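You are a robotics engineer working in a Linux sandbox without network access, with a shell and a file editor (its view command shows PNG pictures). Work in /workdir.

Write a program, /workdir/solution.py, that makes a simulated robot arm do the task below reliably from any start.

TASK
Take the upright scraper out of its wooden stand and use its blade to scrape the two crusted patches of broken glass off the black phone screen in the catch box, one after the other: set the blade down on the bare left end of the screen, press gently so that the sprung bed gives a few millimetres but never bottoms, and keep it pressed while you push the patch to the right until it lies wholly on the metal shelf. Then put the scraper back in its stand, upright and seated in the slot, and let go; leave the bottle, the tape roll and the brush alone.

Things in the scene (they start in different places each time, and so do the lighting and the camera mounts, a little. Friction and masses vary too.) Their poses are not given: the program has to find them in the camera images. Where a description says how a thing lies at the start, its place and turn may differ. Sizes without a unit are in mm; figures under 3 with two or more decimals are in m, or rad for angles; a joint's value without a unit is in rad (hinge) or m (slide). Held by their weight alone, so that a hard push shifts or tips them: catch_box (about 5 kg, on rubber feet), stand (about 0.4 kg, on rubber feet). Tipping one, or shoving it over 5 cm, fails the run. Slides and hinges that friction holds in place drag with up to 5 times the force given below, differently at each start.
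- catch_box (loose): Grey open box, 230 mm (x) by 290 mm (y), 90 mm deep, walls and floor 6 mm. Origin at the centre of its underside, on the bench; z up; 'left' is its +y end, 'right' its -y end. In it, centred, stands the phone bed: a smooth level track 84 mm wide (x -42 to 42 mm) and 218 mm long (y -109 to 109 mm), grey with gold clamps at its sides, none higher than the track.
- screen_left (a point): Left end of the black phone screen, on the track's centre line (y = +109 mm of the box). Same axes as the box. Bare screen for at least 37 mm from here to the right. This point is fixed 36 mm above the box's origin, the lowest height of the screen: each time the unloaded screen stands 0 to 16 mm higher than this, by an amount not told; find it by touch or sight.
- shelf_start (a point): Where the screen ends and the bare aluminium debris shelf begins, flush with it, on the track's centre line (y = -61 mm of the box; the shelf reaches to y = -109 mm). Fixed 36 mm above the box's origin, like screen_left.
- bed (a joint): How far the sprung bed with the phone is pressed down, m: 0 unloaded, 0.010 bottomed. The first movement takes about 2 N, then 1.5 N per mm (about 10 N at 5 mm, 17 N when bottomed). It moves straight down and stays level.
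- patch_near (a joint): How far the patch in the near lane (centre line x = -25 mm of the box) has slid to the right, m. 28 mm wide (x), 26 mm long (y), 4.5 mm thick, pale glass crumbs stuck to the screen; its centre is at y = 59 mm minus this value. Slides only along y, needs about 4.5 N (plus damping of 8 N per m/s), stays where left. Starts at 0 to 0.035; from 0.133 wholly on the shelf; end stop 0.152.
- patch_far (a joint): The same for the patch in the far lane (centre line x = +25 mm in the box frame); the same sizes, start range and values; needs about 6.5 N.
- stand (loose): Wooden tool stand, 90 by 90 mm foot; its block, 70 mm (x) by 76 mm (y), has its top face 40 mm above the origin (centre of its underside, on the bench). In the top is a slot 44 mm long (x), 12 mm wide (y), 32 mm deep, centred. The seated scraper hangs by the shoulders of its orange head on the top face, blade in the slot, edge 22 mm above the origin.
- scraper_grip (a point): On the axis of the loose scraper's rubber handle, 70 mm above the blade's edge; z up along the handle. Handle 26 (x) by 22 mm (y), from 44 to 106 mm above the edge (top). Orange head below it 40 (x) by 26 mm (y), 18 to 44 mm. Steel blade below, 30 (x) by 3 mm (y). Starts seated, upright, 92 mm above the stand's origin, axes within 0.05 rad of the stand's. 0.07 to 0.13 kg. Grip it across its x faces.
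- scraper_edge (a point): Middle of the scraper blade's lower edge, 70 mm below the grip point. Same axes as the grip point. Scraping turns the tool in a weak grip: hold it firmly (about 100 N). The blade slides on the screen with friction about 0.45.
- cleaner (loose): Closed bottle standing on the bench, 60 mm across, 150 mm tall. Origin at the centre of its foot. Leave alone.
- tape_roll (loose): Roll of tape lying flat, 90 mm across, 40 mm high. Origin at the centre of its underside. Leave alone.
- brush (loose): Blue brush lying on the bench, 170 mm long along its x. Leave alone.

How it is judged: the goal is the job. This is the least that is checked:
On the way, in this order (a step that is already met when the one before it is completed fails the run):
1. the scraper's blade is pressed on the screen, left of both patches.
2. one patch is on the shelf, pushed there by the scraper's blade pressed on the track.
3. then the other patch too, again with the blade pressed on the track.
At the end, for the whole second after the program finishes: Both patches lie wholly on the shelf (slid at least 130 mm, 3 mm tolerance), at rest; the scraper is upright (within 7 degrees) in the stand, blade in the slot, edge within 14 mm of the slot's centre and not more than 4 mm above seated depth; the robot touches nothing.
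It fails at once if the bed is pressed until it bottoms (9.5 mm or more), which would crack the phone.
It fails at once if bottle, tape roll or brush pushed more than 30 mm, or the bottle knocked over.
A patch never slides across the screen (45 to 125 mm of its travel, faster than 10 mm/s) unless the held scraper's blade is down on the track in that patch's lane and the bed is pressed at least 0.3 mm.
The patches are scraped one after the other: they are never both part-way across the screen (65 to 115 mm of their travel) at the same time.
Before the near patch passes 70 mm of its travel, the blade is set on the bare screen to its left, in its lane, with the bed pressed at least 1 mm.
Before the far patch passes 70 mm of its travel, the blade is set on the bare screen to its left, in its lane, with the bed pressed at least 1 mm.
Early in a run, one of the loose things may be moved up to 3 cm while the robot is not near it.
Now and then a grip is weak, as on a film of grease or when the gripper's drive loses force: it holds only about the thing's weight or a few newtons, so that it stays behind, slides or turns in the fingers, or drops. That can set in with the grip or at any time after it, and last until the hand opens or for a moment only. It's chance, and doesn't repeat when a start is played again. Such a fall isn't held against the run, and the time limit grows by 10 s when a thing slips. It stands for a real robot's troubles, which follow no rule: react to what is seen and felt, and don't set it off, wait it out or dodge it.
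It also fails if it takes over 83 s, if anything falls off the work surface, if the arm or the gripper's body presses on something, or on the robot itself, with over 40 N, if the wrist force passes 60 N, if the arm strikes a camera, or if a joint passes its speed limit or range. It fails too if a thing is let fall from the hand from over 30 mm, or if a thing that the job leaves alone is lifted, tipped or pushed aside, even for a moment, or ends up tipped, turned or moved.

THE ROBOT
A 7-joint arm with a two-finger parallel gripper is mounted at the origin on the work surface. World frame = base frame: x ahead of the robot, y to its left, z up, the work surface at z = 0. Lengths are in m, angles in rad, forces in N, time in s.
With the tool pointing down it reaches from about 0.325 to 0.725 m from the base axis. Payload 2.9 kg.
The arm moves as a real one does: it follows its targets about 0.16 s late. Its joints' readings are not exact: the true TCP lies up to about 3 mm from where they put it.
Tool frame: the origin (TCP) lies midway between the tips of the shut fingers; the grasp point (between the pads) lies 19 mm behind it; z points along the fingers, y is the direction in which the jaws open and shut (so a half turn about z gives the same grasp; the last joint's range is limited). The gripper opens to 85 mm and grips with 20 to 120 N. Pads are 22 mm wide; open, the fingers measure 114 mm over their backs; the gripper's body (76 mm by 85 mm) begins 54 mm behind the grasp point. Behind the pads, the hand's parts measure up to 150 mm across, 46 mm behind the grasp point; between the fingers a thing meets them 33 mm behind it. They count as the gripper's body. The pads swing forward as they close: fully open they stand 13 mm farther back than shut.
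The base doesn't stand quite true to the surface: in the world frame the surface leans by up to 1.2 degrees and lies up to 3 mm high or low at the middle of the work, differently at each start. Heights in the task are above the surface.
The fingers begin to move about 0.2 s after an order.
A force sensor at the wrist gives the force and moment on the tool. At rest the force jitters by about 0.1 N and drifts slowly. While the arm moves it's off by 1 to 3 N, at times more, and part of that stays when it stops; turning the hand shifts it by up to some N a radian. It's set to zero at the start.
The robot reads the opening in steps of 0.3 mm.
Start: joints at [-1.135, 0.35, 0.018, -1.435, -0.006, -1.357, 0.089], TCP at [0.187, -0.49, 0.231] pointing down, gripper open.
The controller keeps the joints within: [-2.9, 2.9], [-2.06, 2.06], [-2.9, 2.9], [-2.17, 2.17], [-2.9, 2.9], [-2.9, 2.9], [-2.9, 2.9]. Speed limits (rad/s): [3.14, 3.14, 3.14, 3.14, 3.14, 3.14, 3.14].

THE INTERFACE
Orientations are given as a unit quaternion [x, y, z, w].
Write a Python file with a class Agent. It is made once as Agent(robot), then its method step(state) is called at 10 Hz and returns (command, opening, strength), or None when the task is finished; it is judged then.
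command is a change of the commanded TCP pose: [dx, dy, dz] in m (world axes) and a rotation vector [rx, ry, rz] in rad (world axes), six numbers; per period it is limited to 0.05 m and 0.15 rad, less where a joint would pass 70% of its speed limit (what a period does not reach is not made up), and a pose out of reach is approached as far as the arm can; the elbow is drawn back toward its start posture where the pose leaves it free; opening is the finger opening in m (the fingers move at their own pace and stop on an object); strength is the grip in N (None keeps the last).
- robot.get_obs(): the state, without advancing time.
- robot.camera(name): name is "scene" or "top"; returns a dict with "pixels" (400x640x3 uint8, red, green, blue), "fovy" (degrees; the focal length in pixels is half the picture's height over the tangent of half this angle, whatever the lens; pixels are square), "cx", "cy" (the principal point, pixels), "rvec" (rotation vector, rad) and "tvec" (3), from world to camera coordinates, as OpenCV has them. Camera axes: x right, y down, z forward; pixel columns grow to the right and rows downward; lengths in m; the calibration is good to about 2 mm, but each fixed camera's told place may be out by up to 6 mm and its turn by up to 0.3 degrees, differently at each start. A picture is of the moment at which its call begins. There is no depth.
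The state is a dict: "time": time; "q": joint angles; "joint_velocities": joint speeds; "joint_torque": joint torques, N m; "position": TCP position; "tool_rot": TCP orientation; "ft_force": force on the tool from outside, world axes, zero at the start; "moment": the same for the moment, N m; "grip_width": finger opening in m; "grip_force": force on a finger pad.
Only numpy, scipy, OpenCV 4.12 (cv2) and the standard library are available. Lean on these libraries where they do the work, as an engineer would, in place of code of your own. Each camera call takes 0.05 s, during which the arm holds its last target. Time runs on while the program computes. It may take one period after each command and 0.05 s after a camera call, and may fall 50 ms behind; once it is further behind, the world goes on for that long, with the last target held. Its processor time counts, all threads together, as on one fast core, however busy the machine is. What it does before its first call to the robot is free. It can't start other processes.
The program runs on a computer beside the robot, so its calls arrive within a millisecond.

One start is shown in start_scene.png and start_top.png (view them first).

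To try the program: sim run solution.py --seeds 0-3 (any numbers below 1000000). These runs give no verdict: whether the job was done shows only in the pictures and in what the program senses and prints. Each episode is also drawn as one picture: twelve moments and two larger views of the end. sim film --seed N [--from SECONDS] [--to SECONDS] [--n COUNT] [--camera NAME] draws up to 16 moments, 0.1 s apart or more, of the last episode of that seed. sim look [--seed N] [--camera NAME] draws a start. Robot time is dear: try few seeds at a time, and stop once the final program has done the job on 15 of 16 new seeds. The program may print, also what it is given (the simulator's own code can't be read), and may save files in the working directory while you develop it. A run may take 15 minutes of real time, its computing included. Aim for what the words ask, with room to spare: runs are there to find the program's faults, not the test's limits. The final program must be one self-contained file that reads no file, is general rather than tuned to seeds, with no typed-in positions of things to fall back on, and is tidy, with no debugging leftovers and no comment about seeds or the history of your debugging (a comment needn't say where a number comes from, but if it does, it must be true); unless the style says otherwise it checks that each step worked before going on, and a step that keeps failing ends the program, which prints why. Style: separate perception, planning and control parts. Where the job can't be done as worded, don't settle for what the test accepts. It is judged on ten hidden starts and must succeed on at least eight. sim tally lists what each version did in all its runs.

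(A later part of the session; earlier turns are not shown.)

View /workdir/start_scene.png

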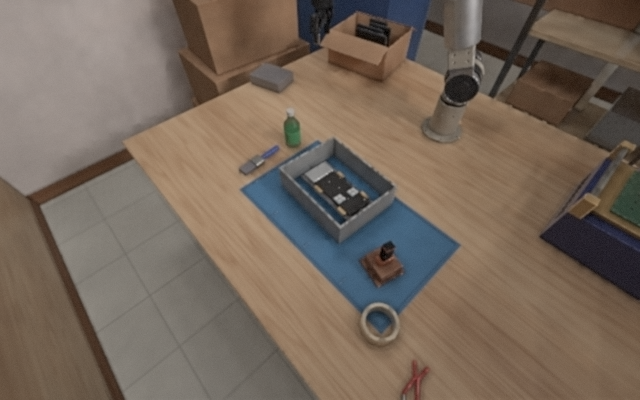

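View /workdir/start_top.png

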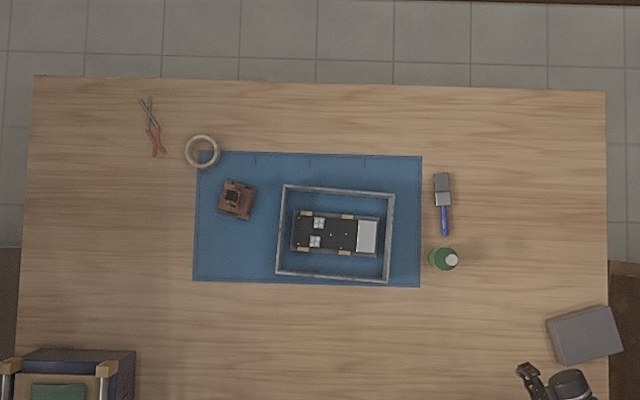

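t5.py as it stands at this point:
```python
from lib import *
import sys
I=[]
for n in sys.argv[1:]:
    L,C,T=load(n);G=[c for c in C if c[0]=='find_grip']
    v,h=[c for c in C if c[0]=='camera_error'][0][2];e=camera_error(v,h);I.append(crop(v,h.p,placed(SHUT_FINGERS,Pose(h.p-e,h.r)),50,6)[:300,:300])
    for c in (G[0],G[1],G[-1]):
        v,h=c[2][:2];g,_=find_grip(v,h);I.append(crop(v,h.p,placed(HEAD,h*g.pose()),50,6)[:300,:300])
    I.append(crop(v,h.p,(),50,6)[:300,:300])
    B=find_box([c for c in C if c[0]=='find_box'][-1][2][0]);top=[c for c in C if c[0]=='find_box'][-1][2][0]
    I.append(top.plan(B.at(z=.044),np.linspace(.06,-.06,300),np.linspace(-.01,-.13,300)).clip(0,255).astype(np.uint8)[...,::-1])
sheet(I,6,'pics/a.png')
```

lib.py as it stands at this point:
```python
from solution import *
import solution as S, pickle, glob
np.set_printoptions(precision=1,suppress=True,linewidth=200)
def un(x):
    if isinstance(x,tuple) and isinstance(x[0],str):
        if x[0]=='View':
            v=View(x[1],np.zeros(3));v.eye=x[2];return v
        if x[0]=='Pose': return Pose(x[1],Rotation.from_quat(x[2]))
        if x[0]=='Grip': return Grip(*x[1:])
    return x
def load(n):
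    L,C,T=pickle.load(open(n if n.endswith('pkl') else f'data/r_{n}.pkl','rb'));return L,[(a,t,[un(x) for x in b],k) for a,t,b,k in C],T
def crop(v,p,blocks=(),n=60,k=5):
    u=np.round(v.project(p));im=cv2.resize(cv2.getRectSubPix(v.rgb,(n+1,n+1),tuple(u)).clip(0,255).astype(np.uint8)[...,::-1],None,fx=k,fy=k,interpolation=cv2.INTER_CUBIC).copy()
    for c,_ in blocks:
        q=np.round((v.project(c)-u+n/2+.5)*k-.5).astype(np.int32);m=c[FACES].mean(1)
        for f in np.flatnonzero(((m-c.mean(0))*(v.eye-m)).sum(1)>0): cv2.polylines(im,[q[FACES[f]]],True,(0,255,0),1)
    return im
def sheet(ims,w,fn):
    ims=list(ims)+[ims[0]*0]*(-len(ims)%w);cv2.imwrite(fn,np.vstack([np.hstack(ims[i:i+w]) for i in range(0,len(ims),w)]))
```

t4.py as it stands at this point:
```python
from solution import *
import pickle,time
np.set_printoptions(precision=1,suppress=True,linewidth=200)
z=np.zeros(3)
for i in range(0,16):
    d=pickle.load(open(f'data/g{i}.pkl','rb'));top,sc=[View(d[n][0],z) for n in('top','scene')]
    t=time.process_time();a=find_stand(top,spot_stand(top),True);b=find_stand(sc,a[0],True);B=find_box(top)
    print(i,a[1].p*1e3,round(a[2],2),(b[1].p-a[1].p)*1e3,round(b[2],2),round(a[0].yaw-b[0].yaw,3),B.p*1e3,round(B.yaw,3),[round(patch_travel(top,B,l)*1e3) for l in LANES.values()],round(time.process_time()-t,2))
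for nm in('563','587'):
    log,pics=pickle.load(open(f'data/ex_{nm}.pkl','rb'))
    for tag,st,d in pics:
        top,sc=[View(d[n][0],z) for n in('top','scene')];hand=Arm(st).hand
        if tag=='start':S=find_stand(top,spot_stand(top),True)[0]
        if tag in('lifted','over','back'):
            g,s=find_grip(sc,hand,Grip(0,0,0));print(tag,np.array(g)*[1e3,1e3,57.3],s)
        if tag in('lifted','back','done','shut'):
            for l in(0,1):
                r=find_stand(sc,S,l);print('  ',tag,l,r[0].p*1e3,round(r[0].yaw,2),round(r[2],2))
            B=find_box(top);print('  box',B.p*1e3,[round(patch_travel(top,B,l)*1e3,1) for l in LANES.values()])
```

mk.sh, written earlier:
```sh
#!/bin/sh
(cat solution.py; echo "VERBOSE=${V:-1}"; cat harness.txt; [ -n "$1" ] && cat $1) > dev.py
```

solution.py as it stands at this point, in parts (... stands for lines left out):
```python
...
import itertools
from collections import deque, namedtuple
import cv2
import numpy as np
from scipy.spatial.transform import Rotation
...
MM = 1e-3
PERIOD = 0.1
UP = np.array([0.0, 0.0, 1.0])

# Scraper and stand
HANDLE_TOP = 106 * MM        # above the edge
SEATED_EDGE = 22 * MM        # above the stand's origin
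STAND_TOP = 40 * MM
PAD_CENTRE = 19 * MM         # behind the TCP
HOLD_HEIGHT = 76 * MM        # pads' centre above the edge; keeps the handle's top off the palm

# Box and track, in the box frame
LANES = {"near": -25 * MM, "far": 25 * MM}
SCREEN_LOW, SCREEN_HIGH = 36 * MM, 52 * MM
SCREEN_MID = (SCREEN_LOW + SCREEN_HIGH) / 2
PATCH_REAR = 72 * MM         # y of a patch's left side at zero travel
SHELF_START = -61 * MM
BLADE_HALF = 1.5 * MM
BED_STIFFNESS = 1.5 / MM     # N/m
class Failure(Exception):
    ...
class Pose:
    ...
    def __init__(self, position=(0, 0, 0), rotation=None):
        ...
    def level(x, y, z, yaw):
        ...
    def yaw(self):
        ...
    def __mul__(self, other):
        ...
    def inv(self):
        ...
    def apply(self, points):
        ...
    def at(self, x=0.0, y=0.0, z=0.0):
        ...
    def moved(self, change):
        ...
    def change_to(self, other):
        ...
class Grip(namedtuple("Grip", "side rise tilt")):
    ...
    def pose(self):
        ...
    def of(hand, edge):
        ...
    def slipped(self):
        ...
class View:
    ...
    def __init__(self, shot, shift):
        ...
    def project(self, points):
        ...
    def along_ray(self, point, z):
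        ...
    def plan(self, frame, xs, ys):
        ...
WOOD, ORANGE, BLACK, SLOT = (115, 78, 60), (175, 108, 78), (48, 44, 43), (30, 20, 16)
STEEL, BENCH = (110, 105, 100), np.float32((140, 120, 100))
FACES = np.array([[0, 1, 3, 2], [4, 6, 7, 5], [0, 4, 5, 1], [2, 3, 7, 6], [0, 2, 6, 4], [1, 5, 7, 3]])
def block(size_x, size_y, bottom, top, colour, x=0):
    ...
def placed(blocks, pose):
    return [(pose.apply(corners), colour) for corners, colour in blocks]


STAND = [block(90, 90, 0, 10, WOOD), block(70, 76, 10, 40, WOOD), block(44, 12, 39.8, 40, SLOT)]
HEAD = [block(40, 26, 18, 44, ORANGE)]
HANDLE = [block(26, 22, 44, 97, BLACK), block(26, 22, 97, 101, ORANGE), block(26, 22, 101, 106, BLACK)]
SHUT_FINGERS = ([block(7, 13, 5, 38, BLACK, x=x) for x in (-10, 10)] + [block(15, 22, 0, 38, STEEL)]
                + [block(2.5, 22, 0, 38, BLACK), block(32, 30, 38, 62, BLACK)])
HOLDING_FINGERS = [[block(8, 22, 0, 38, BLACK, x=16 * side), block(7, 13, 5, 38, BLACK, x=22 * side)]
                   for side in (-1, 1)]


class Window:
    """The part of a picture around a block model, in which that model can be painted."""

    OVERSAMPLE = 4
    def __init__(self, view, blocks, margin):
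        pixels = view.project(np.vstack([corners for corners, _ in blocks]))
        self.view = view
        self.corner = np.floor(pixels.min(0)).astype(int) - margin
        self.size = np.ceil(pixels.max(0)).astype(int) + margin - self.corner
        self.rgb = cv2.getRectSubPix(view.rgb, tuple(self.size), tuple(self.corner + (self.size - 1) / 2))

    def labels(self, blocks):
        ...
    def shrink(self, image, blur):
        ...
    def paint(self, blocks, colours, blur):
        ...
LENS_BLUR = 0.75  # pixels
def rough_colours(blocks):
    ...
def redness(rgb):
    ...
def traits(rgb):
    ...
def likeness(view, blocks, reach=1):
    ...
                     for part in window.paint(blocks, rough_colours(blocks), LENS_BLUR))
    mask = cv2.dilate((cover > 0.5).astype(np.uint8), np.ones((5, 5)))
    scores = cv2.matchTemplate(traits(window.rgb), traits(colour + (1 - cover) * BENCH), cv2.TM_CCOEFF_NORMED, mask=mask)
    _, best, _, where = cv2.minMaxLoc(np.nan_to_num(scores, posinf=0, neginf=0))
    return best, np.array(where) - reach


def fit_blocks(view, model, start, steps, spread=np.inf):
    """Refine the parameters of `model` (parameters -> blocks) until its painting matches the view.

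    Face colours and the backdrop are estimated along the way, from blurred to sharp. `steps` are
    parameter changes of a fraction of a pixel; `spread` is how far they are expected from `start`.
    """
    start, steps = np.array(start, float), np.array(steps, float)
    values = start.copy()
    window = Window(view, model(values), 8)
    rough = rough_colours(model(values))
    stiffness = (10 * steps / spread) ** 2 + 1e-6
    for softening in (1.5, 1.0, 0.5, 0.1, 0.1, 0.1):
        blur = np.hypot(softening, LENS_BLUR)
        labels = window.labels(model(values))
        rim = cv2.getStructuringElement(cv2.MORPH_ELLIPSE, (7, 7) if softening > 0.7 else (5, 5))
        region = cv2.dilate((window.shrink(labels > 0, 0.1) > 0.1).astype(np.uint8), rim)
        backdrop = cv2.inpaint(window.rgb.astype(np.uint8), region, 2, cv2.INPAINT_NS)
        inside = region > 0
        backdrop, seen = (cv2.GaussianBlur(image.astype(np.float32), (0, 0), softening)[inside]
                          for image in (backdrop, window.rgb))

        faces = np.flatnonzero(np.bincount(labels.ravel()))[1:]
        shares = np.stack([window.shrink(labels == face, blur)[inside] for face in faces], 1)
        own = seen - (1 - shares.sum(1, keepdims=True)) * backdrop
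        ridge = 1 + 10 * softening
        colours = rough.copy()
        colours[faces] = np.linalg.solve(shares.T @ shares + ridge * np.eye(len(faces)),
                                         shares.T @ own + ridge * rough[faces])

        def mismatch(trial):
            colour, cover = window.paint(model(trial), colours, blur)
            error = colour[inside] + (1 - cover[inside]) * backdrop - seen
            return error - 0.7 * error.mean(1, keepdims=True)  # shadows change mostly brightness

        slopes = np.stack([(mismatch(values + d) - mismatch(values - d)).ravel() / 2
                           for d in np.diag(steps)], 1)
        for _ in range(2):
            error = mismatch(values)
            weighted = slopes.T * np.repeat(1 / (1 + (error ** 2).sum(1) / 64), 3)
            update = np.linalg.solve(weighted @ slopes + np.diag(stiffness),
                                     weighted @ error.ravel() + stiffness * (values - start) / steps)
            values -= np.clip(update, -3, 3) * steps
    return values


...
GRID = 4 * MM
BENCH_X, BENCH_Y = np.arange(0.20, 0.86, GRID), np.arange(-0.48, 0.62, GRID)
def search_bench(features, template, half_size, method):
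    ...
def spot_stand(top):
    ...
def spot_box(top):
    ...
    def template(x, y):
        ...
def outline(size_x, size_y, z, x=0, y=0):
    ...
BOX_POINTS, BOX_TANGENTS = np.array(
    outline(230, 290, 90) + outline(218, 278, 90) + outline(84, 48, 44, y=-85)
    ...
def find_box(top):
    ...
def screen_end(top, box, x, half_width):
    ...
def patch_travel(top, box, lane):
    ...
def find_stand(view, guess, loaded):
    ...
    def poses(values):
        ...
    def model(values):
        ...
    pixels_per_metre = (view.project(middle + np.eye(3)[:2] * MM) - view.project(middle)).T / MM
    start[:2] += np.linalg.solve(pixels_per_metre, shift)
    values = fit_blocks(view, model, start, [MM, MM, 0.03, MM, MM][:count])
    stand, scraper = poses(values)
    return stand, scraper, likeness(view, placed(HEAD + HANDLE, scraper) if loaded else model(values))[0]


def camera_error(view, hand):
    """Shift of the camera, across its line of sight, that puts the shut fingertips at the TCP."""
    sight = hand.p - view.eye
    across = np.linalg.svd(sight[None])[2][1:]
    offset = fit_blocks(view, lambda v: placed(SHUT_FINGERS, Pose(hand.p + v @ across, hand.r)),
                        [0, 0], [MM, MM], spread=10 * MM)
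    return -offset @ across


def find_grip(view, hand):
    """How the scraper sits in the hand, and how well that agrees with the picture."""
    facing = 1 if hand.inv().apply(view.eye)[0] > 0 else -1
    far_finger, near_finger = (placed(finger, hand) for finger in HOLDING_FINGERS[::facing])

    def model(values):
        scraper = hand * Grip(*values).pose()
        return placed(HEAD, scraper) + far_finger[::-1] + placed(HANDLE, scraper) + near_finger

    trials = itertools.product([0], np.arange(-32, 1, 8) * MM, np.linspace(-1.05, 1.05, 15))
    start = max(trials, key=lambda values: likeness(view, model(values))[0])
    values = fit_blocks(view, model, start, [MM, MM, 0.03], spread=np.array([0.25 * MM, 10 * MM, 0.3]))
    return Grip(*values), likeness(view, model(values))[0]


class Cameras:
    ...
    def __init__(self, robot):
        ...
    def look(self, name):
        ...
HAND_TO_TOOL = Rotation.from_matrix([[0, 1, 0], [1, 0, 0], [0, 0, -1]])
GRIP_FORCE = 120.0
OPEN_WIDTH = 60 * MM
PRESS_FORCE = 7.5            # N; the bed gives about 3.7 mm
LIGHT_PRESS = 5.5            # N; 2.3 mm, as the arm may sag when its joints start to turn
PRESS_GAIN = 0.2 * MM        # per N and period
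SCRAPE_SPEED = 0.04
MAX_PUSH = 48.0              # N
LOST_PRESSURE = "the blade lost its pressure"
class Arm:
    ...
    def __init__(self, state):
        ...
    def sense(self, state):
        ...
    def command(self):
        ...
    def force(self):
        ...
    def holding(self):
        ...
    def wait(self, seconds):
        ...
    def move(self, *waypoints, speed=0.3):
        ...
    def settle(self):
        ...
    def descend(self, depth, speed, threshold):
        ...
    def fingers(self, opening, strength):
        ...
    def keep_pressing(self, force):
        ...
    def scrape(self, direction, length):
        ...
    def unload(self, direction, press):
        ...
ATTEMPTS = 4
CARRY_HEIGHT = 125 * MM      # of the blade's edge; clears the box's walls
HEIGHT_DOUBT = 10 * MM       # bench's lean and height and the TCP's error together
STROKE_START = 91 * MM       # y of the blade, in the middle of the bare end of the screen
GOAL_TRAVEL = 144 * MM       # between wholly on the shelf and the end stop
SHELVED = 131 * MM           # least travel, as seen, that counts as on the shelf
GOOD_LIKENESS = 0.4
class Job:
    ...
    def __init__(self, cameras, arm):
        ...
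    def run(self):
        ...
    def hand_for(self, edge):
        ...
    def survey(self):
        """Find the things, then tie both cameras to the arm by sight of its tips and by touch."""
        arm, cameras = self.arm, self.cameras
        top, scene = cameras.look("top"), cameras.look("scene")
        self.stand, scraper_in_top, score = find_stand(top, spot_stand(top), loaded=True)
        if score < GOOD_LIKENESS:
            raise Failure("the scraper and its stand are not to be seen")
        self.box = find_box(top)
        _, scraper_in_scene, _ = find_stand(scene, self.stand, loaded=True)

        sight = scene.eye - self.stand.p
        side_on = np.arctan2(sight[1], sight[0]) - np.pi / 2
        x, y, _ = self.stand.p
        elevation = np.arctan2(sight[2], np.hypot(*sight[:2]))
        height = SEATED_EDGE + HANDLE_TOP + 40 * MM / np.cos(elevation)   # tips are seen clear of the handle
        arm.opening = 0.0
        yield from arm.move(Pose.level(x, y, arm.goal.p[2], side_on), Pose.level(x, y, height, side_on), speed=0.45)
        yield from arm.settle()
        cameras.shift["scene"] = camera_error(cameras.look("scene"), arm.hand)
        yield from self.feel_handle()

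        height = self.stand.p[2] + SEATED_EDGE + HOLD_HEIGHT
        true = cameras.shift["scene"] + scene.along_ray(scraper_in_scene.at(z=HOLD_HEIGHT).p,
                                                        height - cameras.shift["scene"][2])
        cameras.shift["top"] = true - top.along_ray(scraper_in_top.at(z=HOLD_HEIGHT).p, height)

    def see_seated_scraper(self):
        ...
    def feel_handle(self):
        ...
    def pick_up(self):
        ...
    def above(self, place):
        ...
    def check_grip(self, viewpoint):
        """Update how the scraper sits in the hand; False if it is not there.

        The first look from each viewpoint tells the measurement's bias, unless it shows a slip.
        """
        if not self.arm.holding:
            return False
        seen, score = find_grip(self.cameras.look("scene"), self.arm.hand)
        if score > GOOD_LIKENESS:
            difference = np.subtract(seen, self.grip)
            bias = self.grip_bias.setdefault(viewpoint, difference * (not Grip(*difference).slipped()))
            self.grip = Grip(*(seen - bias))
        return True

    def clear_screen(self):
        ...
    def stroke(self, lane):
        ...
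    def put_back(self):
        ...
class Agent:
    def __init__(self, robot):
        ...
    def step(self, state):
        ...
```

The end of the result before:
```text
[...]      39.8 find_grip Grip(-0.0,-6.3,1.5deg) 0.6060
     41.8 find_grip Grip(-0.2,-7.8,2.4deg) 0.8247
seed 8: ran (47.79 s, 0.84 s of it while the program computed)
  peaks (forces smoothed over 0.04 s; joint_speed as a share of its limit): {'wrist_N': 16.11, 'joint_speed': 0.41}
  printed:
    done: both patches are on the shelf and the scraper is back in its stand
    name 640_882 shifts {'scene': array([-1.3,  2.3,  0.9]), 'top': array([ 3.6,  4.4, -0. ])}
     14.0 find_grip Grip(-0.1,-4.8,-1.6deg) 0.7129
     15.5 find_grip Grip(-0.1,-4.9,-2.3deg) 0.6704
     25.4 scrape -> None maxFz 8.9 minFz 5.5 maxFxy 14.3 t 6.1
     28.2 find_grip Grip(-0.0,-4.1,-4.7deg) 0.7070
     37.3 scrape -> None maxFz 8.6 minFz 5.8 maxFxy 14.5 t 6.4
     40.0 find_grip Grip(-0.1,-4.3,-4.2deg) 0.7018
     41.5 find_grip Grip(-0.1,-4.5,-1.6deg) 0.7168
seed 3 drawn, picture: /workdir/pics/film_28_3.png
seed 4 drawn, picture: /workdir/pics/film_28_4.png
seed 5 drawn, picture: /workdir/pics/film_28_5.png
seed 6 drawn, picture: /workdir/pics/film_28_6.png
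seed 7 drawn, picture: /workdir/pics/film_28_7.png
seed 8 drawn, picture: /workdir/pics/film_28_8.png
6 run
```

```bash
cd /workdir; python3 t5.py 882_11 154_954 132_891 727_62 128_901 640_882; python3 -c "
from lib import *
print('\n'.join(load('882_11')[2]))"
```

View /workdir/pics/a.png

```text
  0.0 find_stand [537.4 249.5   0. ] yaw -18.5 [541.1 246.9  22. ] yaw -18.5 0.6021
  0.0 find_box [581.3 -20.6   0. ] yaw -13.7
  0.0 find_stand [535.1 248.6   0. ] yaw -19.3 [536.6 246.7  22. ] yaw -19.3 0.7051
  4.0 camera_error [-1.4  0.2  1.1]
  4.0 find_stand [533.1 248.5   0. ] yaw -19.2 [534.4 246.5  22. ] yaw -19.2 0.7065
  6.9 descend -> True hand [534.8 246.9 129.6] F [-0.7 -0.4  3.4]
  7.6 find_stand [534.  249.2   1.6] yaw -19.3 [535.7 247.   23.6] yaw -19.3 0.7078
 10.1 descend -> False hand [535.7 247.2  81. ] F [ 0.1 -0.3  0.1]
 12.5 find_grip Grip(0.0,10.4,4.8deg) 0.5319
 14.2 find_grip Grip(0.1,10.5,6.9deg) 0.5576
 14.2 find_box [593.6 -28.9   0. ] yaw -13.7
 14.2 patch_travel 0.0282
 14.2 patch_travel 0.0352
 15.8 find_grip Grip(0.3,10.4,4.5deg) 0.5282
 15.8 find_stand [533.7 248.9   1.6] yaw -19.3 [533.7 248.9  23.6] yaw -19.3 0.6274
 18.2 descend -> True hand [533.1 245.7  81.6] F [-1.5 -0.5  6.6]
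 20.3 descend -> True hand [534.3 250.8  81.6] F [-1.7 -2.3  6.5]
 22.5 descend -> True hand [531.8 240.3  81.7] F [-0.9  0.1  6.2]
 25.4 descend -> True hand [538.6 246.8  81.6] F [-1.7 -1.7  6. ]
 27.6 descend -> True hand [527.1 249.7  81.7] F [-0.9 -0.7  6.8]
 29.7 descend -> True hand [536.6 257.7  81.5] F [0.2 1.8 5.5]
 31.9 descend -> True hand [529.8 237.5  81.7] F [-1.6 -0.7  7.5]
```

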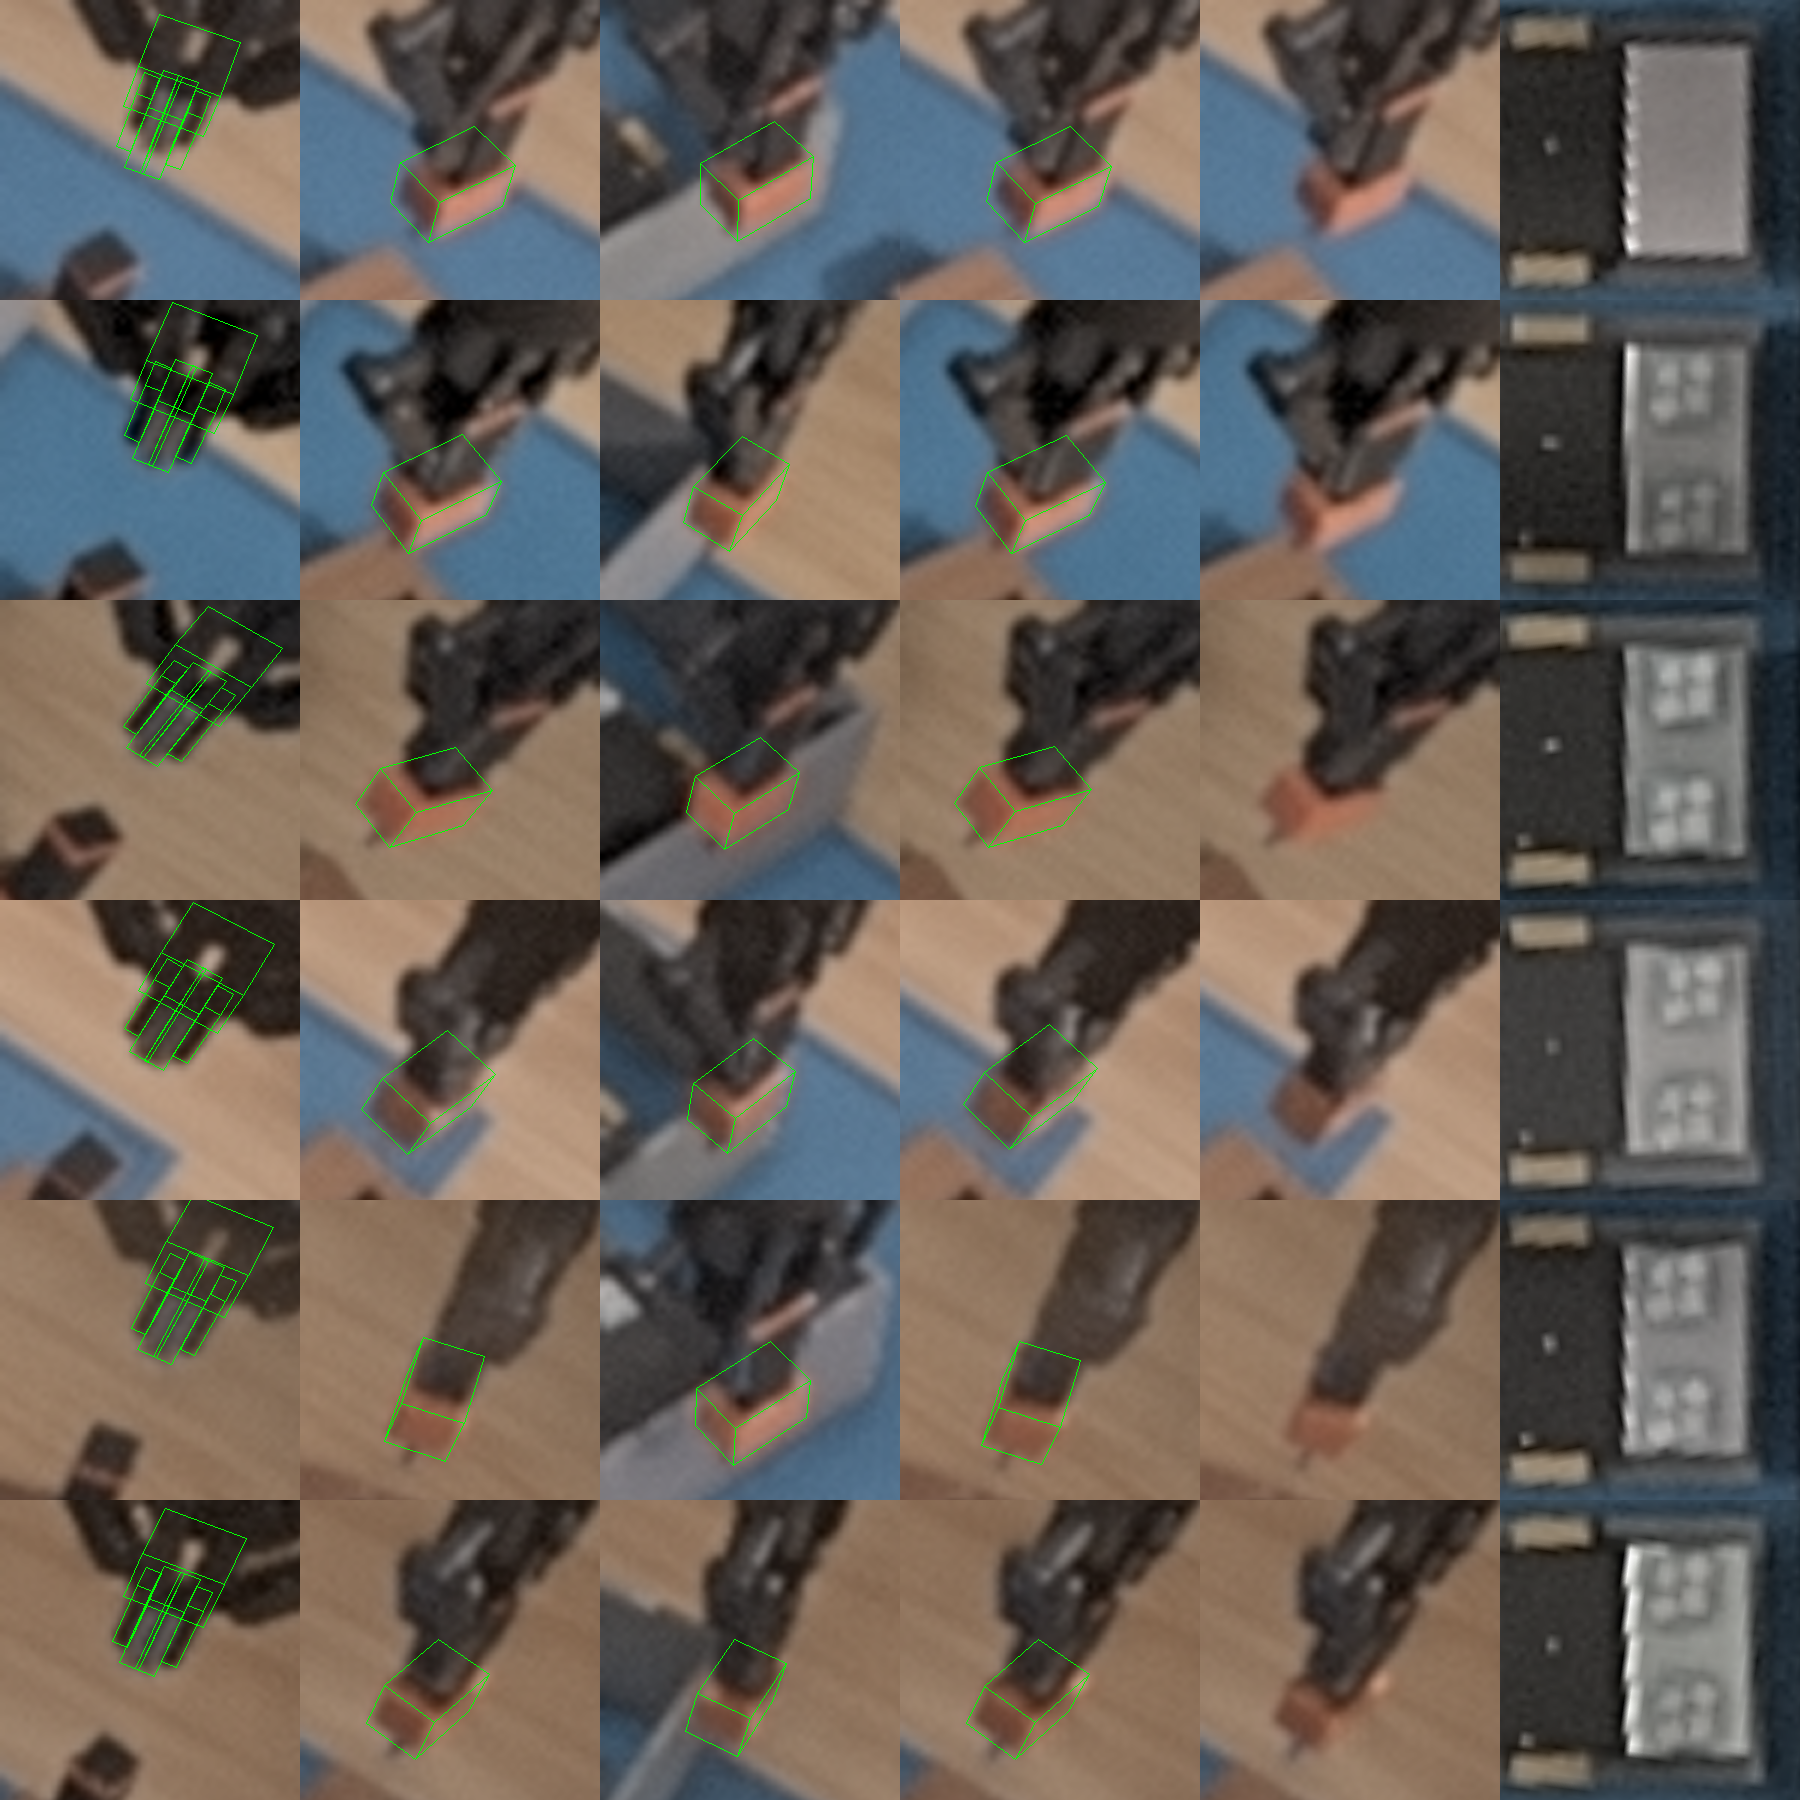

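```bash
cd /workdir; cat > ed.py <<'E'
s=open('/workdir/solution.py').read()
def rep(a,b):
    global s
    assert a in s,a
    s=s.replace(a,b)
def between(a,b,new):
    global s
    i=s.index(a);j=s.index(b,i);s=s[:i]+new+s[j:]
def save(): open('/workdir/solution.py','w').write(s)
E
python3 - <<'E'
from ed import *
rep("        self.rgb = cv2.getRectSubPix(view.rgb, tuple(self.size), tuple(self.corner + (self.size - 1) / 2))\n","""        self.rgb = self.crop(view)

    def crop(self, view):
        return cv2.getRectSubPix(view.rgb, tuple(self.size), tuple(self.corner + (self.size - 1) / 2))
""")
rep("steps, spread=np.inf):","steps, spread=np.inf, empty=None):")
rep("expected from `start`.\n","expected from `start`.\n    `empty`, if given, is the same view without the thing and shows what lies behind it.\n")
rep("    rough = rough_colours(model(values))\n","    rough = rough_colours(model(values))\n    plate = 1.0 if empty is None else (window.crop(empty) + 1) / 160\n    relative = np.clip(window.rgb / plate, 0, 255).astype(np.uint8)\n")
rep("cv2.inpaint(window.rgb.astype(np.uint8), region, 2, cv2.INPAINT_NS)","cv2.inpaint(relative, region, 2, cv2.INPAINT_NS) * plate")
rep("def camera_error(view, hand):","def camera_error(view, empty, hand):")
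rep("[0, 0], [MM, MM], spread=10 * MM)","[0, 0], [MM, MM], spread=10 * MM, empty=empty)")
rep('camera_error(cameras.look("scene"), arm.hand)','camera_error(cameras.look("scene"), scene, arm.hand)')
save()
E
cat > t7.py <<'E'
from lib import *
import sys
def calib(C):
    a=[c for c in C if c[0]=='camera_error'][0][2];v,h=a[0],a[-1];emp=[c for c in C if c[0]=='find_stand'][1][2][0];return v,emp,h
if __name__=='__main__':
  for tip in(0,2,3.5):
    S.SHUT_FINGERS=([block(7, 13, 5+tip, 38, BLACK, x=x) for x in (-10, 10)] + [block(15, 22, tip, 38, STEEL)]+ [block(2.5, 22, tip, 38, BLACK), block(32, 30, 38, 62, BLACK)])
    A=[]
    for n in '882_11 154_954 132_891 727_62 128_901 640_882'.split():
        L,C,T=load(n);v,emp,h=calib(C);e=camera_error(v,emp,h);o=[]
        v2=View(v.shot,np.array([-.004,.005,.004]));e2=camera_error(v2,emp,h)+[-.004,.005,.004]
        for c in [c for c in C if c[0]=='find_grip'][:2]:
            g,s=find_grip(View(c[2][0].shot,e),c[2][1]);o+=list(np.array(g)*[1e3,1e3,57.3])
        print(n,e*1e3,(e2-e)*1e3,np.array(o));A.append(np.r_[e*1e3,o])
    print(tip,np.mean(A,0),np.std(A,0))
E
python3 t7.py
```

```text
882_11 [ 6.   1.4 -5.3] [0.6 0.3 1.4] [ 0.1 -3.6  4.3  0.3 -4.2  4.4]
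154_954 [ 2.3  0.3 -1.7] [0.8 0.2 1.6] [-0.5 -3.7  1.  -0.3 -3.4 -0.3]
132_891 [ 2.5  3.6 -2.9] [ 0. -0. -0.] [-0.2 -3.9  1.  -0.2 -3.9  0.9]
727_62 [ 2.1  0.9 -1.9] [0.5 0.1 0.8] [ 0.1 -3.6 -1.8 -0.4 -4.6 -0.4]
128_901 [ 4.6 -0.4 -4.3] [0.6 0.1 0.7] [-0.2 -4.3  2.4  0.1 -6.5  1.7]
640_882 [-1.3  2.2  0.9] [0.4 0.1 0.4] [-0.1 -4.8 -1.6 -0.1 -4.8 -2.2]
0 [ 2.7  1.3 -2.5 -0.1 -4.   0.9 -0.1 -4.5  0.7] [2.3 1.3 2.  0.2 0.4 2.1 0.2 1.  2.1]
882_11 [ 5.2  1.1 -4.5] [0.8 0.2 1.3] [ 0.1 -2.3  4.2  0.2 -3.7  4.2]
154_954 [ 1.7  0.2 -1.3] [0.6 0.1 1.7] [-0.4 -2.2  0.9 -0.3 -2.6 -0.3]
132_891 [ 1.6  3.5 -1.9] [-0.1  0.1  0. ] [-0.2 -2.7  1.1 -0.2 -3.   0.9]
727_62 [ 1.2  0.9 -1.1] [0.5 0.1 0.7] [ 0.2  2.1 -1.3 -0.5  0.9  0.2]
128_901 [ 3.8 -0.6 -3.5] [0.5 0.1 0.8] [-0.2 -3.8  2.4  0.2 -4.6  2.2]
640_882 [-2.1  2.2  1.7] [0.4 0.  0.5] [-0.2 -4.4 -1.7 -0.1 -4.3 -2.6]
2 [ 1.9  1.2 -1.8 -0.1 -2.2  0.9 -0.1 -2.9  0.8] [2.3 1.3 2.  0.2 2.1 2.  0.2 1.8 2.1]
882_11 [ 4.5  1.  -4. ] [0.7 0.3 1.3] [ 0.2 -0.3  4.   0.2 -3.   4.4]
154_954 [ 1.2  0.1 -0.9] [0.4 0.1 1.9] [-0.2  2.2  1.5 -0.2  0.5 -0.2]
132_891 [ 0.8  3.5 -1.1] [-0.  0. -0.] [0.  1.8 1.2 0.2 2.2 1.2]
727_62 [ 0.4  0.8 -0.4] [0.6 0.1 0.7] [ 0.3  2.9 -1.5 -0.3  3.4  0.4]
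128_901 [ 3.  -0.7 -2.8] [0.6 0.1 0.7] [-0.2 -3.8  2.9  0.1 -4.4  1.9]
640_882 [-2.7  2.   2.4] [0.4 0.1 0.5] [-0.2 -4.2 -1.8 -0.1 -4.1 -3. ]
3.5 [ 1.2  1.1 -1.1 -0.  -0.2  1.  -0.  -0.9  0.8] [2.3 1.4 2.  0.2 2.8 2.1 0.2 3.1 2.2]
```

```bash
cd /workdir; python3 - <<'E'
from ed import *
between("        ridge = 1 + 10","def mismatch".join(["        ",""]),'''        ridge = 1 + 10 * softening
        normal = shares.T @ shares + ridge * np.eye(len(faces))
        colours = rough.copy()
        colours[faces] = np.linalg.solve(normal, shares.T @ own + ridge * rough[faces])

''')
between("        slopes = np.stack","    return values",'''        error = mismatch(values)
        slopes = np.stack([(mismatch(values + d) - mismatch(values - d)) / 2 for d in np.diag(steps)])
        beyond_colour = slopes - shares @ np.linalg.solve(normal, shares.T @ slopes)
        weights = 1 / (1 + (error ** 2).sum(1, keepdims=True) / 64)
        hessian = np.einsum("ipc,jpc->ij", weights * beyond_colour, beyond_colour) + np.diag(stiffness)
        gradient = np.einsum("ipc,pc->i", weights * slopes, error) + stiffness * (values - start) / steps
        values -= np.clip(np.linalg.solve(hessian, gradient), -3, 3) * steps
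''')
rep("(1.5, 1.0, 0.5, 0.1, 0.1, 0.1)","(1.5, 1.5, 1.0, 1.0, 0.5, 0.5, 0.1, 0.1, 0.1, 0.1)")
save()
E
python3 t7.py; python3 t4.py | head -16
```

```text
882_11 [ 6.1  1.4 -5.3] [0.9 0.3 1.2] [ 0.1 -3.3  4.6  0.1 -3.8  6. ]
154_954 [ 2.4  0.4 -1.8] [1.  0.3 1.4] [-0.4 -3.2  1.1 -0.3 -3.3 -0.4]
132_891 [ 2.5  3.6 -3. ] [-0.1  0.   0.1] [-0.2 -3.7  1.2 -0.2 -3.6  0.8]
727_62 [ 2.1  0.9 -1.8] [0.6 0.1 0.7] [ 0.3 -1.5 -2.  -0.4 -3.8 -0.8]
128_901 [ 4.6 -0.4 -4.4] [0.6 0.1 0.7] [-0.2 -4.3  2.1  0.1 -6.7  2. ]
640_882 [-1.3  2.3  0.9] [0.4 0.1 0.5] [-0.1 -4.9 -1.9 -0.1 -4.8 -3.3]
0 [ 2.7  1.4 -2.6 -0.1 -3.5  0.9 -0.1 -4.3  0.7] [2.3 1.3 2.  0.2 1.1 2.3 0.2 1.2 2.9]
882_11 [ 5.2  1.1 -4.6] [0.9 0.2 1.2] [ 0.2 -1.2  4.8  0.1 -3.3  5.8]
154_954 [ 1.8  0.2 -1.4] [1.  0.3 1.5] [-0.3 -1.7  1.  -0.3 -2.1 -0.4]
132_891 [ 1.7  3.6 -2.1] [-0.  0. -0.] [-0.2 -1.9  1.2 -0.2 -2.9  0.9]
727_62 [ 1.1  0.9 -1. ] [0.6 0.1 0.6] [ 0.2  2.1 -1.3 -0.4  1.7 -0.1]
128_901 [ 3.8 -0.6 -3.5] [0.6 0.1 0.7] [-0.2 -3.8  2.5  0.1 -4.7  2.5]
640_882 [-2.1  2.1  1.7] [0.4 0.1 0.4] [-0.1 -4.6 -1.8 -0.1 -4.6 -3. ]
2 [ 1.9  1.2 -1.8 -0.1 -1.8  1.1 -0.2 -2.7  0.9] [2.3 1.3 2.  0.2 2.1 2.2 0.2 2.1 2.7]
882_11 [ 4.6  1.  -4. ] [0.9 0.3 1.2] [ 0.2  0.8  4.8  0.1 -2.6  5.6]
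154_954 [ 1.3  0.1 -0.9] [0.9 0.2 1.5] [-0.2  2.4  1.7 -0.3  0.1 -0.3]
132_891 [ 1.   3.5 -1.3] [-0.  0. -0.] [-0.   1.4  1.2  0.1  1.8  1.3]
727_62 [ 0.5  0.8 -0.5] [0.6 0.  0.7] [ 0.3  3.6 -1.2 -0.3  3.7  0.4]
128_901 [ 3.1 -0.7 -2.8] [0.6 0.2 0.6] [-0.2 -2.8  2.9  0.1 -4.2  2. ]
640_882 [-2.7  2.   2.4] [0.4 0.1 0.4] [-0.2 -4.2 -1.9 -0.1 -3.9 -3.5]
3.5 [ 1.3  1.1 -1.2 -0.   0.2  1.2 -0.1 -0.9  0.9] [2.3 1.4 2.  0.2 2.8 2.3 0.2 3.  2.7]
0 [569.7 421.6  22. ] 0.57 [-10.6   1.3   0. ] 0.69 -0.001 [530.8 -81.9   0. ] -0.229 [24, 16] 1.23
1 [600.9 362.1  22. ] 0.62 [-16.6  -5.    0. ] 0.79 -0.011 [569.9   5.3   0. ] -0.274 [1, 25] 1.17
2 [395.2 346.9  22. ] 0.56 [  7.9 -10.3   0. ] 0.86 -0.017 [585.3  95.1   0. ] 0.252 [27, 10] 1.13
3 [573.1 230.8  22. ] 0.53 [1.6 6.7 0. ] 0.69 0.013 [486.4 -40.    0. ] 0.046 [22, 27] 1.14
4 [430.  227.5  22. ] 0.55 [-6.1  3.9 -0. ] 0.76 0.014 [612.6 -95.4   0. ] -0.152 [17, 18] 1.13
5 [342.  307.8  22. ] 0.59 [-3.6 -4.   0. ] 0.83 -0.019 [506.4 -72.3   0. ] -0.126 [35, 32] 1.19
6 [541.2 246.9  22. ] 0.61 [-4.  -0.3  0. ] 0.71 0.009 [581.3 -20.6   0. ] -0.239 [28, 35] 0.8
7 [517.  301.7  22. ] 0.58 [-1.4  4.6  0. ] 0.66 -0.004 [550.5 -76.    0. ] -0.069 [35, 29] 0.71
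8 [458.4 262.3  22. ] 0.6 [ 5.9  2.4 -0. ] 0.77 -0.004 [518.4 -22.1   0. ] 0.157 [7, 29] 0.69
9 [531.5 422.9  22. ] 0.55 [-8.1  0.4  0. ] 0.74 -0.072 [ 484.9 -173.9    0. ] 0.152 [30, 35] 0.73
10 [415.7 249.7  22. ] 0.62 [10.4  0.5  0. ] 0.74 0.018 [ 513.9 -148.9    0. ] -0.261 [10, 5] 0.66
11 [455.4 198.9  22. ] 0.63 [-3.3  2.2  0. ] 0.81 0.006 [ 527.7 -124.     0. ] -0.201 [27, 30] 0.66
12 [538.4 360.7  22. ] 0.56 [ 3.4 -2.3  0. ] 0.76 0.006 [458.8  52.9   0. ] -0.184 [10, 15] 0.71
13 [453.6 251.4  22. ] 0.58 [ 2.9 -1.6  0. ] 0.82 -0.004 [513.3 -98.4   0. ] -0.254 [34, 1] 0.89
14 [489.3 412.9  22. ] 0.6 [-9.8 -4.3  0. ] 0.79 -0.013 [ 599.4 -130.5    0. ] -0.133 [17, 30] 0.77
15 [481.6 384.7  22. ] 0.52 [ 6.4 -1.   0. ] 0.78 -0.021 [654.5 -19.1   0. ] 0.205 [26, 14] 0.75
Traceback (most recent call last):
  File "/workdir/t4.py", line 15, in <module>
    g,s=find_grip(sc,hand,Grip(0,0,0));print(tag,np.array(g)*[1e3,1e3,57.3],s)
        ~~~~~~~~~^^^^^^^^^^^^^^^^^^^^^
TypeError: find_grip() takes 2 positional arguments but 3 were given
```

```bash
cd /workdir; python3 - <<'E'
from ed import *
between("SHUT_FINGERS =","HOLDING_FINGERS",'''SHUT_FINGERS = ([block(7, 13, 7, 38, BLACK, x=x) for x in (-10, 10)]
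                + [block(15, 22, 2, 38, STEEL), block(2.5, 22, 2, 38, BLACK), block(32, 30, 38, 62, BLACK)])
''')
rep("            self.grip = Grip(*(seen - bias))\n","            side, rise, tilt = seen - bias\n            self.grip = Grip(side, min(rise, PALM_GAP), tilt)\n")
rep("HOLD_HEIGHT = 76 * MM        # pads' centre above the edge; keeps the handle's top off the palm\n","HOLD_HEIGHT = 76 * MM        # pads' centre above the edge\nPALM_GAP = 3 * MM            # left between the handle's top and the hand when held so\n")
save()
E
V=0 ./mk.sh; sim run dev.py --seeds 4,9-17 | grep -v drawn
```

```text
seed 4: ran (53.07 s, 1.37 s of it while the program computed)
  peaks (forces smoothed over 0.04 s; joint_speed as a share of its limit): {'wrist_N': 15.56, 'joint_speed': 0.4}
  printed:
    the scraper stayed behind; gripping again
    done: both patches are on the shelf and the scraper is back in its stand
    name 882_11 shifts {'scene': array([ 5.2,  1.1, -4.5]), 'top': array([5.4, 2.3, 0. ])}
     19.2 find_grip Grip(-0.2,3.4,1.3deg) 0.5132
     20.8 find_grip Grip(0.0,2.5,1.6deg) 0.5791
     30.6 scrape -> None maxFz 9.6 minFz 6.4 maxFxy 14.2 t 6.4
     33.1 find_grip Grip(-0.1,0.7,-0.3deg) 0.5600
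     42.6 scrape -> None maxFz 10.2 minFz 6.4 maxFxy 14.4 t 6.6
     45.1 find_grip Grip(-0.1,1.3,0.3deg) 0.5484
     46.8 find_grip Grip(-0.2,4.0,1.4deg) 0.5044
seed 9: ran (51.59 s, 1.54 s of it while the program computed)
  peaks (forces smoothed over 0.04 s; joint_speed as a share of its limit): {'wrist_N': 16.28, 'joint_speed': 0.41}
  printed:
    done: both patches are on the shelf and the scraper is back in its stand
    name 778_806 shifts {'scene': array([ 4.3, -1.7, -3.8]), 'top': array([-4.3, -2.5,  0. ])}
     15.3 find_grip Grip(0.2,-2.8,3.6deg) 0.6905
     18.1 find_grip Grip(0.2,-4.6,3.1deg) 0.7177
     28.0 scrape -> None maxFz 8.9 minFz 5.3 maxFxy 15.0 t 6.0
     30.5 find_grip Grip(0.2,-4.2,2.1deg) 0.6938
     39.6 scrape -> None maxFz 9.2 minFz 6.2 maxFxy 14.7 t 6.3
     42.1 find_grip Grip(0.2,-4.3,2.0deg) 0.6970
     45.1 find_grip Grip(0.3,-4.8,4.1deg) 0.7332
seed 10: ran (48.17 s, 1.12 s of it while the program computed)
  peaks (forces smoothed over 0.04 s; joint_speed as a share of its limit): {'wrist_N': 15.1, 'joint_speed': 0.42}
  printed:
    done: both patches are on the shelf and the scraper is back in its stand
    name 859_983 shifts {'scene': array([ 1.5, -2.1, -0.8]), 'top': array([2.1, 2. , 0. ])}
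     13.1 find_grip Grip(-0.1,-3.9,0.9deg) 0.7391
     14.8 find_grip Grip(0.1,-1.0,2.6deg) 0.5971
     25.2 scrape -> None maxFz 8.2 minFz 4.5 maxFxy 14.0 t 6.0
     28.0 find_grip Grip(0.1,0.9,0.5deg) 0.6086
     37.0 scrape -> None maxFz 8.9 minFz 5.4 maxFxy 12.3 t 6.0
     39.8 find_grip Grip(0.0,0.9,0.7deg) 0.6042
     41.8 find_grip Grip(0.0,-4.0,0.8deg) 0.7504
seed 11: ran (49.58 s, 1.52 s of it while the program computed)
  peaks (forces smoothed over 0.04 s; joint_speed as a share of its limit): {'wrist_N': 15.39, 'joint_speed': 0.41}
  printed:
    done: both patches are on the shelf and the scraper is back in its stand
    name 765_831 shifts {'scene': array([ 2.7,  4.2, -3.6]), 'top': array([10.9,  2.8,  0. ])}
     13.4 find_grip Grip(-0.2,-0.8,0.1deg) 0.6609
     15.5 find_grip Grip(0.1,-1.9,-0.4deg) 0.5985
     25.4 scrape -> None maxFz 8.9 minFz 5.6 maxFxy 14.3 t 6.2
     28.2 find_grip Grip(0.1,-1.3,-0.7deg) 0.6404
     37.5 scrape -> None maxFz 9.3 minFz 5.6 maxFxy 9.6 t 6.0
     40.3 find_grip Grip(0.1,-1.2,-0.5deg) 0.6415
     42.8 find_grip Grip(-0.2,-1.2,-0.4deg) 0.6544
seed 12: ran (48.5 s, 1.25 s of it while the program computed)
  peaks (forces smoothed over 0.04 s; joint_speed as a share of its limit): {'wrist_N': 15.21, 'joint_speed': 0.41}
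  printed:
    done: both patches are on the shelf and the scraper is back in its stand
    name 297_887 shifts {'scene': array([-0.5,  0.2,  0.4]), 'top': array([-0.4, -3.5, -0. ])}
     13.6 find_grip Grip(-0.2,-1.5,0.5deg) 0.6557
     15.7 find_grip Grip(-0.1,-2.6,0.2deg) 0.6720
     26.0 scrape -> None maxFz 8.6 minFz 6.2 maxFxy 11.7 t 6.1
     28.5 find_grip Grip(-0.1,-3.2,0.6deg) 0.6585
     37.5 scrape -> None maxFz 8.4 minFz 6.4 maxFxy 14.2 t 6.2
     40.1 find_grip Grip(-0.1,-3.3,0.4deg) 0.6497
     41.9 find_grip Grip(-0.3,-2.6,0.5deg) 0.6719
seed 13: ran (59.12 s, 1.32 s of it while the program computed)
  peaks (forces smoothed over 0.04 s; joint_speed as a share of its limit): {'wrist_N': 16.35, 'joint_speed': 0.41}
  printed:
    the scraper stayed behind; gripping again
    done: both patches are on the shelf and the scraper is back in its stand
    name 773_777 shifts {'scene': array([ 3.4, -0.3, -3.2]), 'top': array([-2.1, -4.3, -0. ])}
     20.8 find_grip Grip(-0.6,0.5,0.9deg) 0.6625
     23.9 find_grip Grip(0.2,2.1,0.6deg) 0.6272
     34.1 scrape -> None maxFz 9.2 minFz 5.5 maxFxy 14.8 t 6.1
     37.0 find_grip Grip(0.1,1.8,-0.7deg) 0.6448
     46.3 scrape -> None maxFz 8.9 minFz 5.7 maxFxy 15.2 t 6.1
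     49.6 find_grip Grip(0.2,1.6,-0.5deg) 0.6332
     52.6 find_grip Grip(-0.4,0.8,0.6deg) 0.6572
seed 14: ran (50.89 s, 0.94 s of it while the program computed)
  peaks (forces smoothed over 0.04 s; joint_speed as a share of its limit): {'wrist_N': 14.44, 'joint_speed': 0.42}
  printed:
    done: both patches are on the shelf and the scraper is back in its stand
    name 811_807 shifts {'scene': array([ 2.6, -1.8, -2.4]), 'top': array([ 6.7, -4.1,  0. ])}
     14.7 find_grip Grip(0.0,-3.0,1.4deg) 0.7686
     16.7 find_grip Grip(0.1,-4.3,0.7deg) 0.6306
     26.4 scrape -> None maxFz 8.4 minFz 5.7 maxFxy 9.1 t 6.1
     29.1 find_grip Grip(0.0,-4.1,1.3deg) 0.6406
     39.0 scrape -> None maxFz 9.2 minFz 5.7 maxFxy 12.4 t 6.4
     41.7 find_grip Grip(-0.0,-3.7,1.1deg) 0.6303
     44.0 find_grip Grip(0.0,3.0,1.9deg) 0.7511
seed 15: ran (87.06 s, 2.31 s of it while the program computed)
  peaks (forces smoothed over 0.04 s; joint_speed as a share of its limit): {'wrist_N': 15.23, 'joint_speed': 0.42}
  printed:
    the scraper has slipped; gripping again
    the blade lost its pressure; gripping again
    done: both patches are on the shelf and the scraper is back in its stand
    name 176_604 shifts {'scene': array([ 1.3,  0.8, -1.3]), 'top': array([ 5.2, -0.7,  0. ])}
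     13.7 find_grip Grip(-0.2,-23.1,1.1deg) 0.7610
     16.4 find_grip Grip(0.0,-22.3,0.6deg) 0.7202
     18.7 find_grip Grip(-0.2,-23.0,1.2deg) 0.7720
     28.3 find_grip Grip(-0.1,-4.5,-0.3deg) 0.7623
     30.2 find_grip Grip(0.0,1.2,1.3deg) 0.6681
     35.8 scrape -> the blade lost its pressure maxFz 4.3 minFz -0.4 maxFxy 1.0 t 1.9
     37.8 find_grip Grip(-0.1,7.8,10.7deg) 0.7044
     39.8 find_grip Grip(-0.2,7.3,8.6deg) 0.7183
     54.0 find_grip Grip(-0.1,-4.1,-0.5deg) 0.7618
     55.9 find_grip Grip(0.1,0.7,0.2deg) 0.6923
     64.6 scrape -> None maxFz 8.4 minFz 5.9 maxFxy 13.7 t 6.0
     67.1 find_grip Grip(0.1,0.9,0.6deg) 0.6759
     75.9 scrape -> None maxFz 9.6 minFz 6.2 maxFxy 14.2 t 6.2
     78.7 find_grip Grip(0.1,1.2,0.2deg) 0.6823
     80.6 find_grip Grip(-0.1,-4.1,-0.6deg) 0.7684
seed 16: ran (43.51 s, 1.31 s of it while the program computed)
  peaks (forces smoothed over 0.04 s; joint_speed as a share of its limit): {'wrist_N': 7.07, 'joint_speed': 0.41}
  printed:
    the blade lost its pressure; gripping again
    giving up: the scraper is not in its stand
    name 639_881 shifts {'scene': array([-0.8, -3. ,  0.9]), 'top': array([ 5.5,  7.3, -0. ])}
     14.2 find_grip Grip(-0.2,-4.4,0.6deg) 0.7360
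     15.8 find_grip Grip(-0.3,-3.8,0.5deg) 0.7204
     21.2 scrape -> the blade lost its pressure maxFz 2.4 minFz 1.5 maxFxy 0.6 t 1.5
     23.2 find_grip Grip(-0.1,5.2,-1.1deg) 0.6510
     25.1 find_grip Grip(-0.1,-13.9,-0.0deg) 0.6018
seed 17: ran (46.83 s, 1.08 s of it while the program computed)
  peaks (forces smoothed over 0.04 s; joint_speed as a share of its limit): {'wrist_N': 6.42, 'joint_speed': 0.42}
  printed:
    the blade lost its pressure; gripping again
    the scraper stayed behind; gripping again
    giving up: the scraper is not in its stand
    name 44_682 shifts {'scene': array([-0. ,  0.4, -0. ]), 'top': array([ 8.9, -5. ,  0. ])}
     13.6 find_grip Grip(-0.6,-3.8,3.8deg) 0.6490
     15.6 find_grip Grip(-0.4,-1.4,1.4deg) 0.5900
     21.7 scrape -> the blade lost its pressure maxFz 2.7 minFz 1.1 maxFxy 1.0 t 1.7
     23.7 find_grip Grip(-0.1,8.8,3.4deg) 0.5552
     25.7 find_grip Grip(-0.7,-5.5,4.5deg) 0.5649
10 run
```

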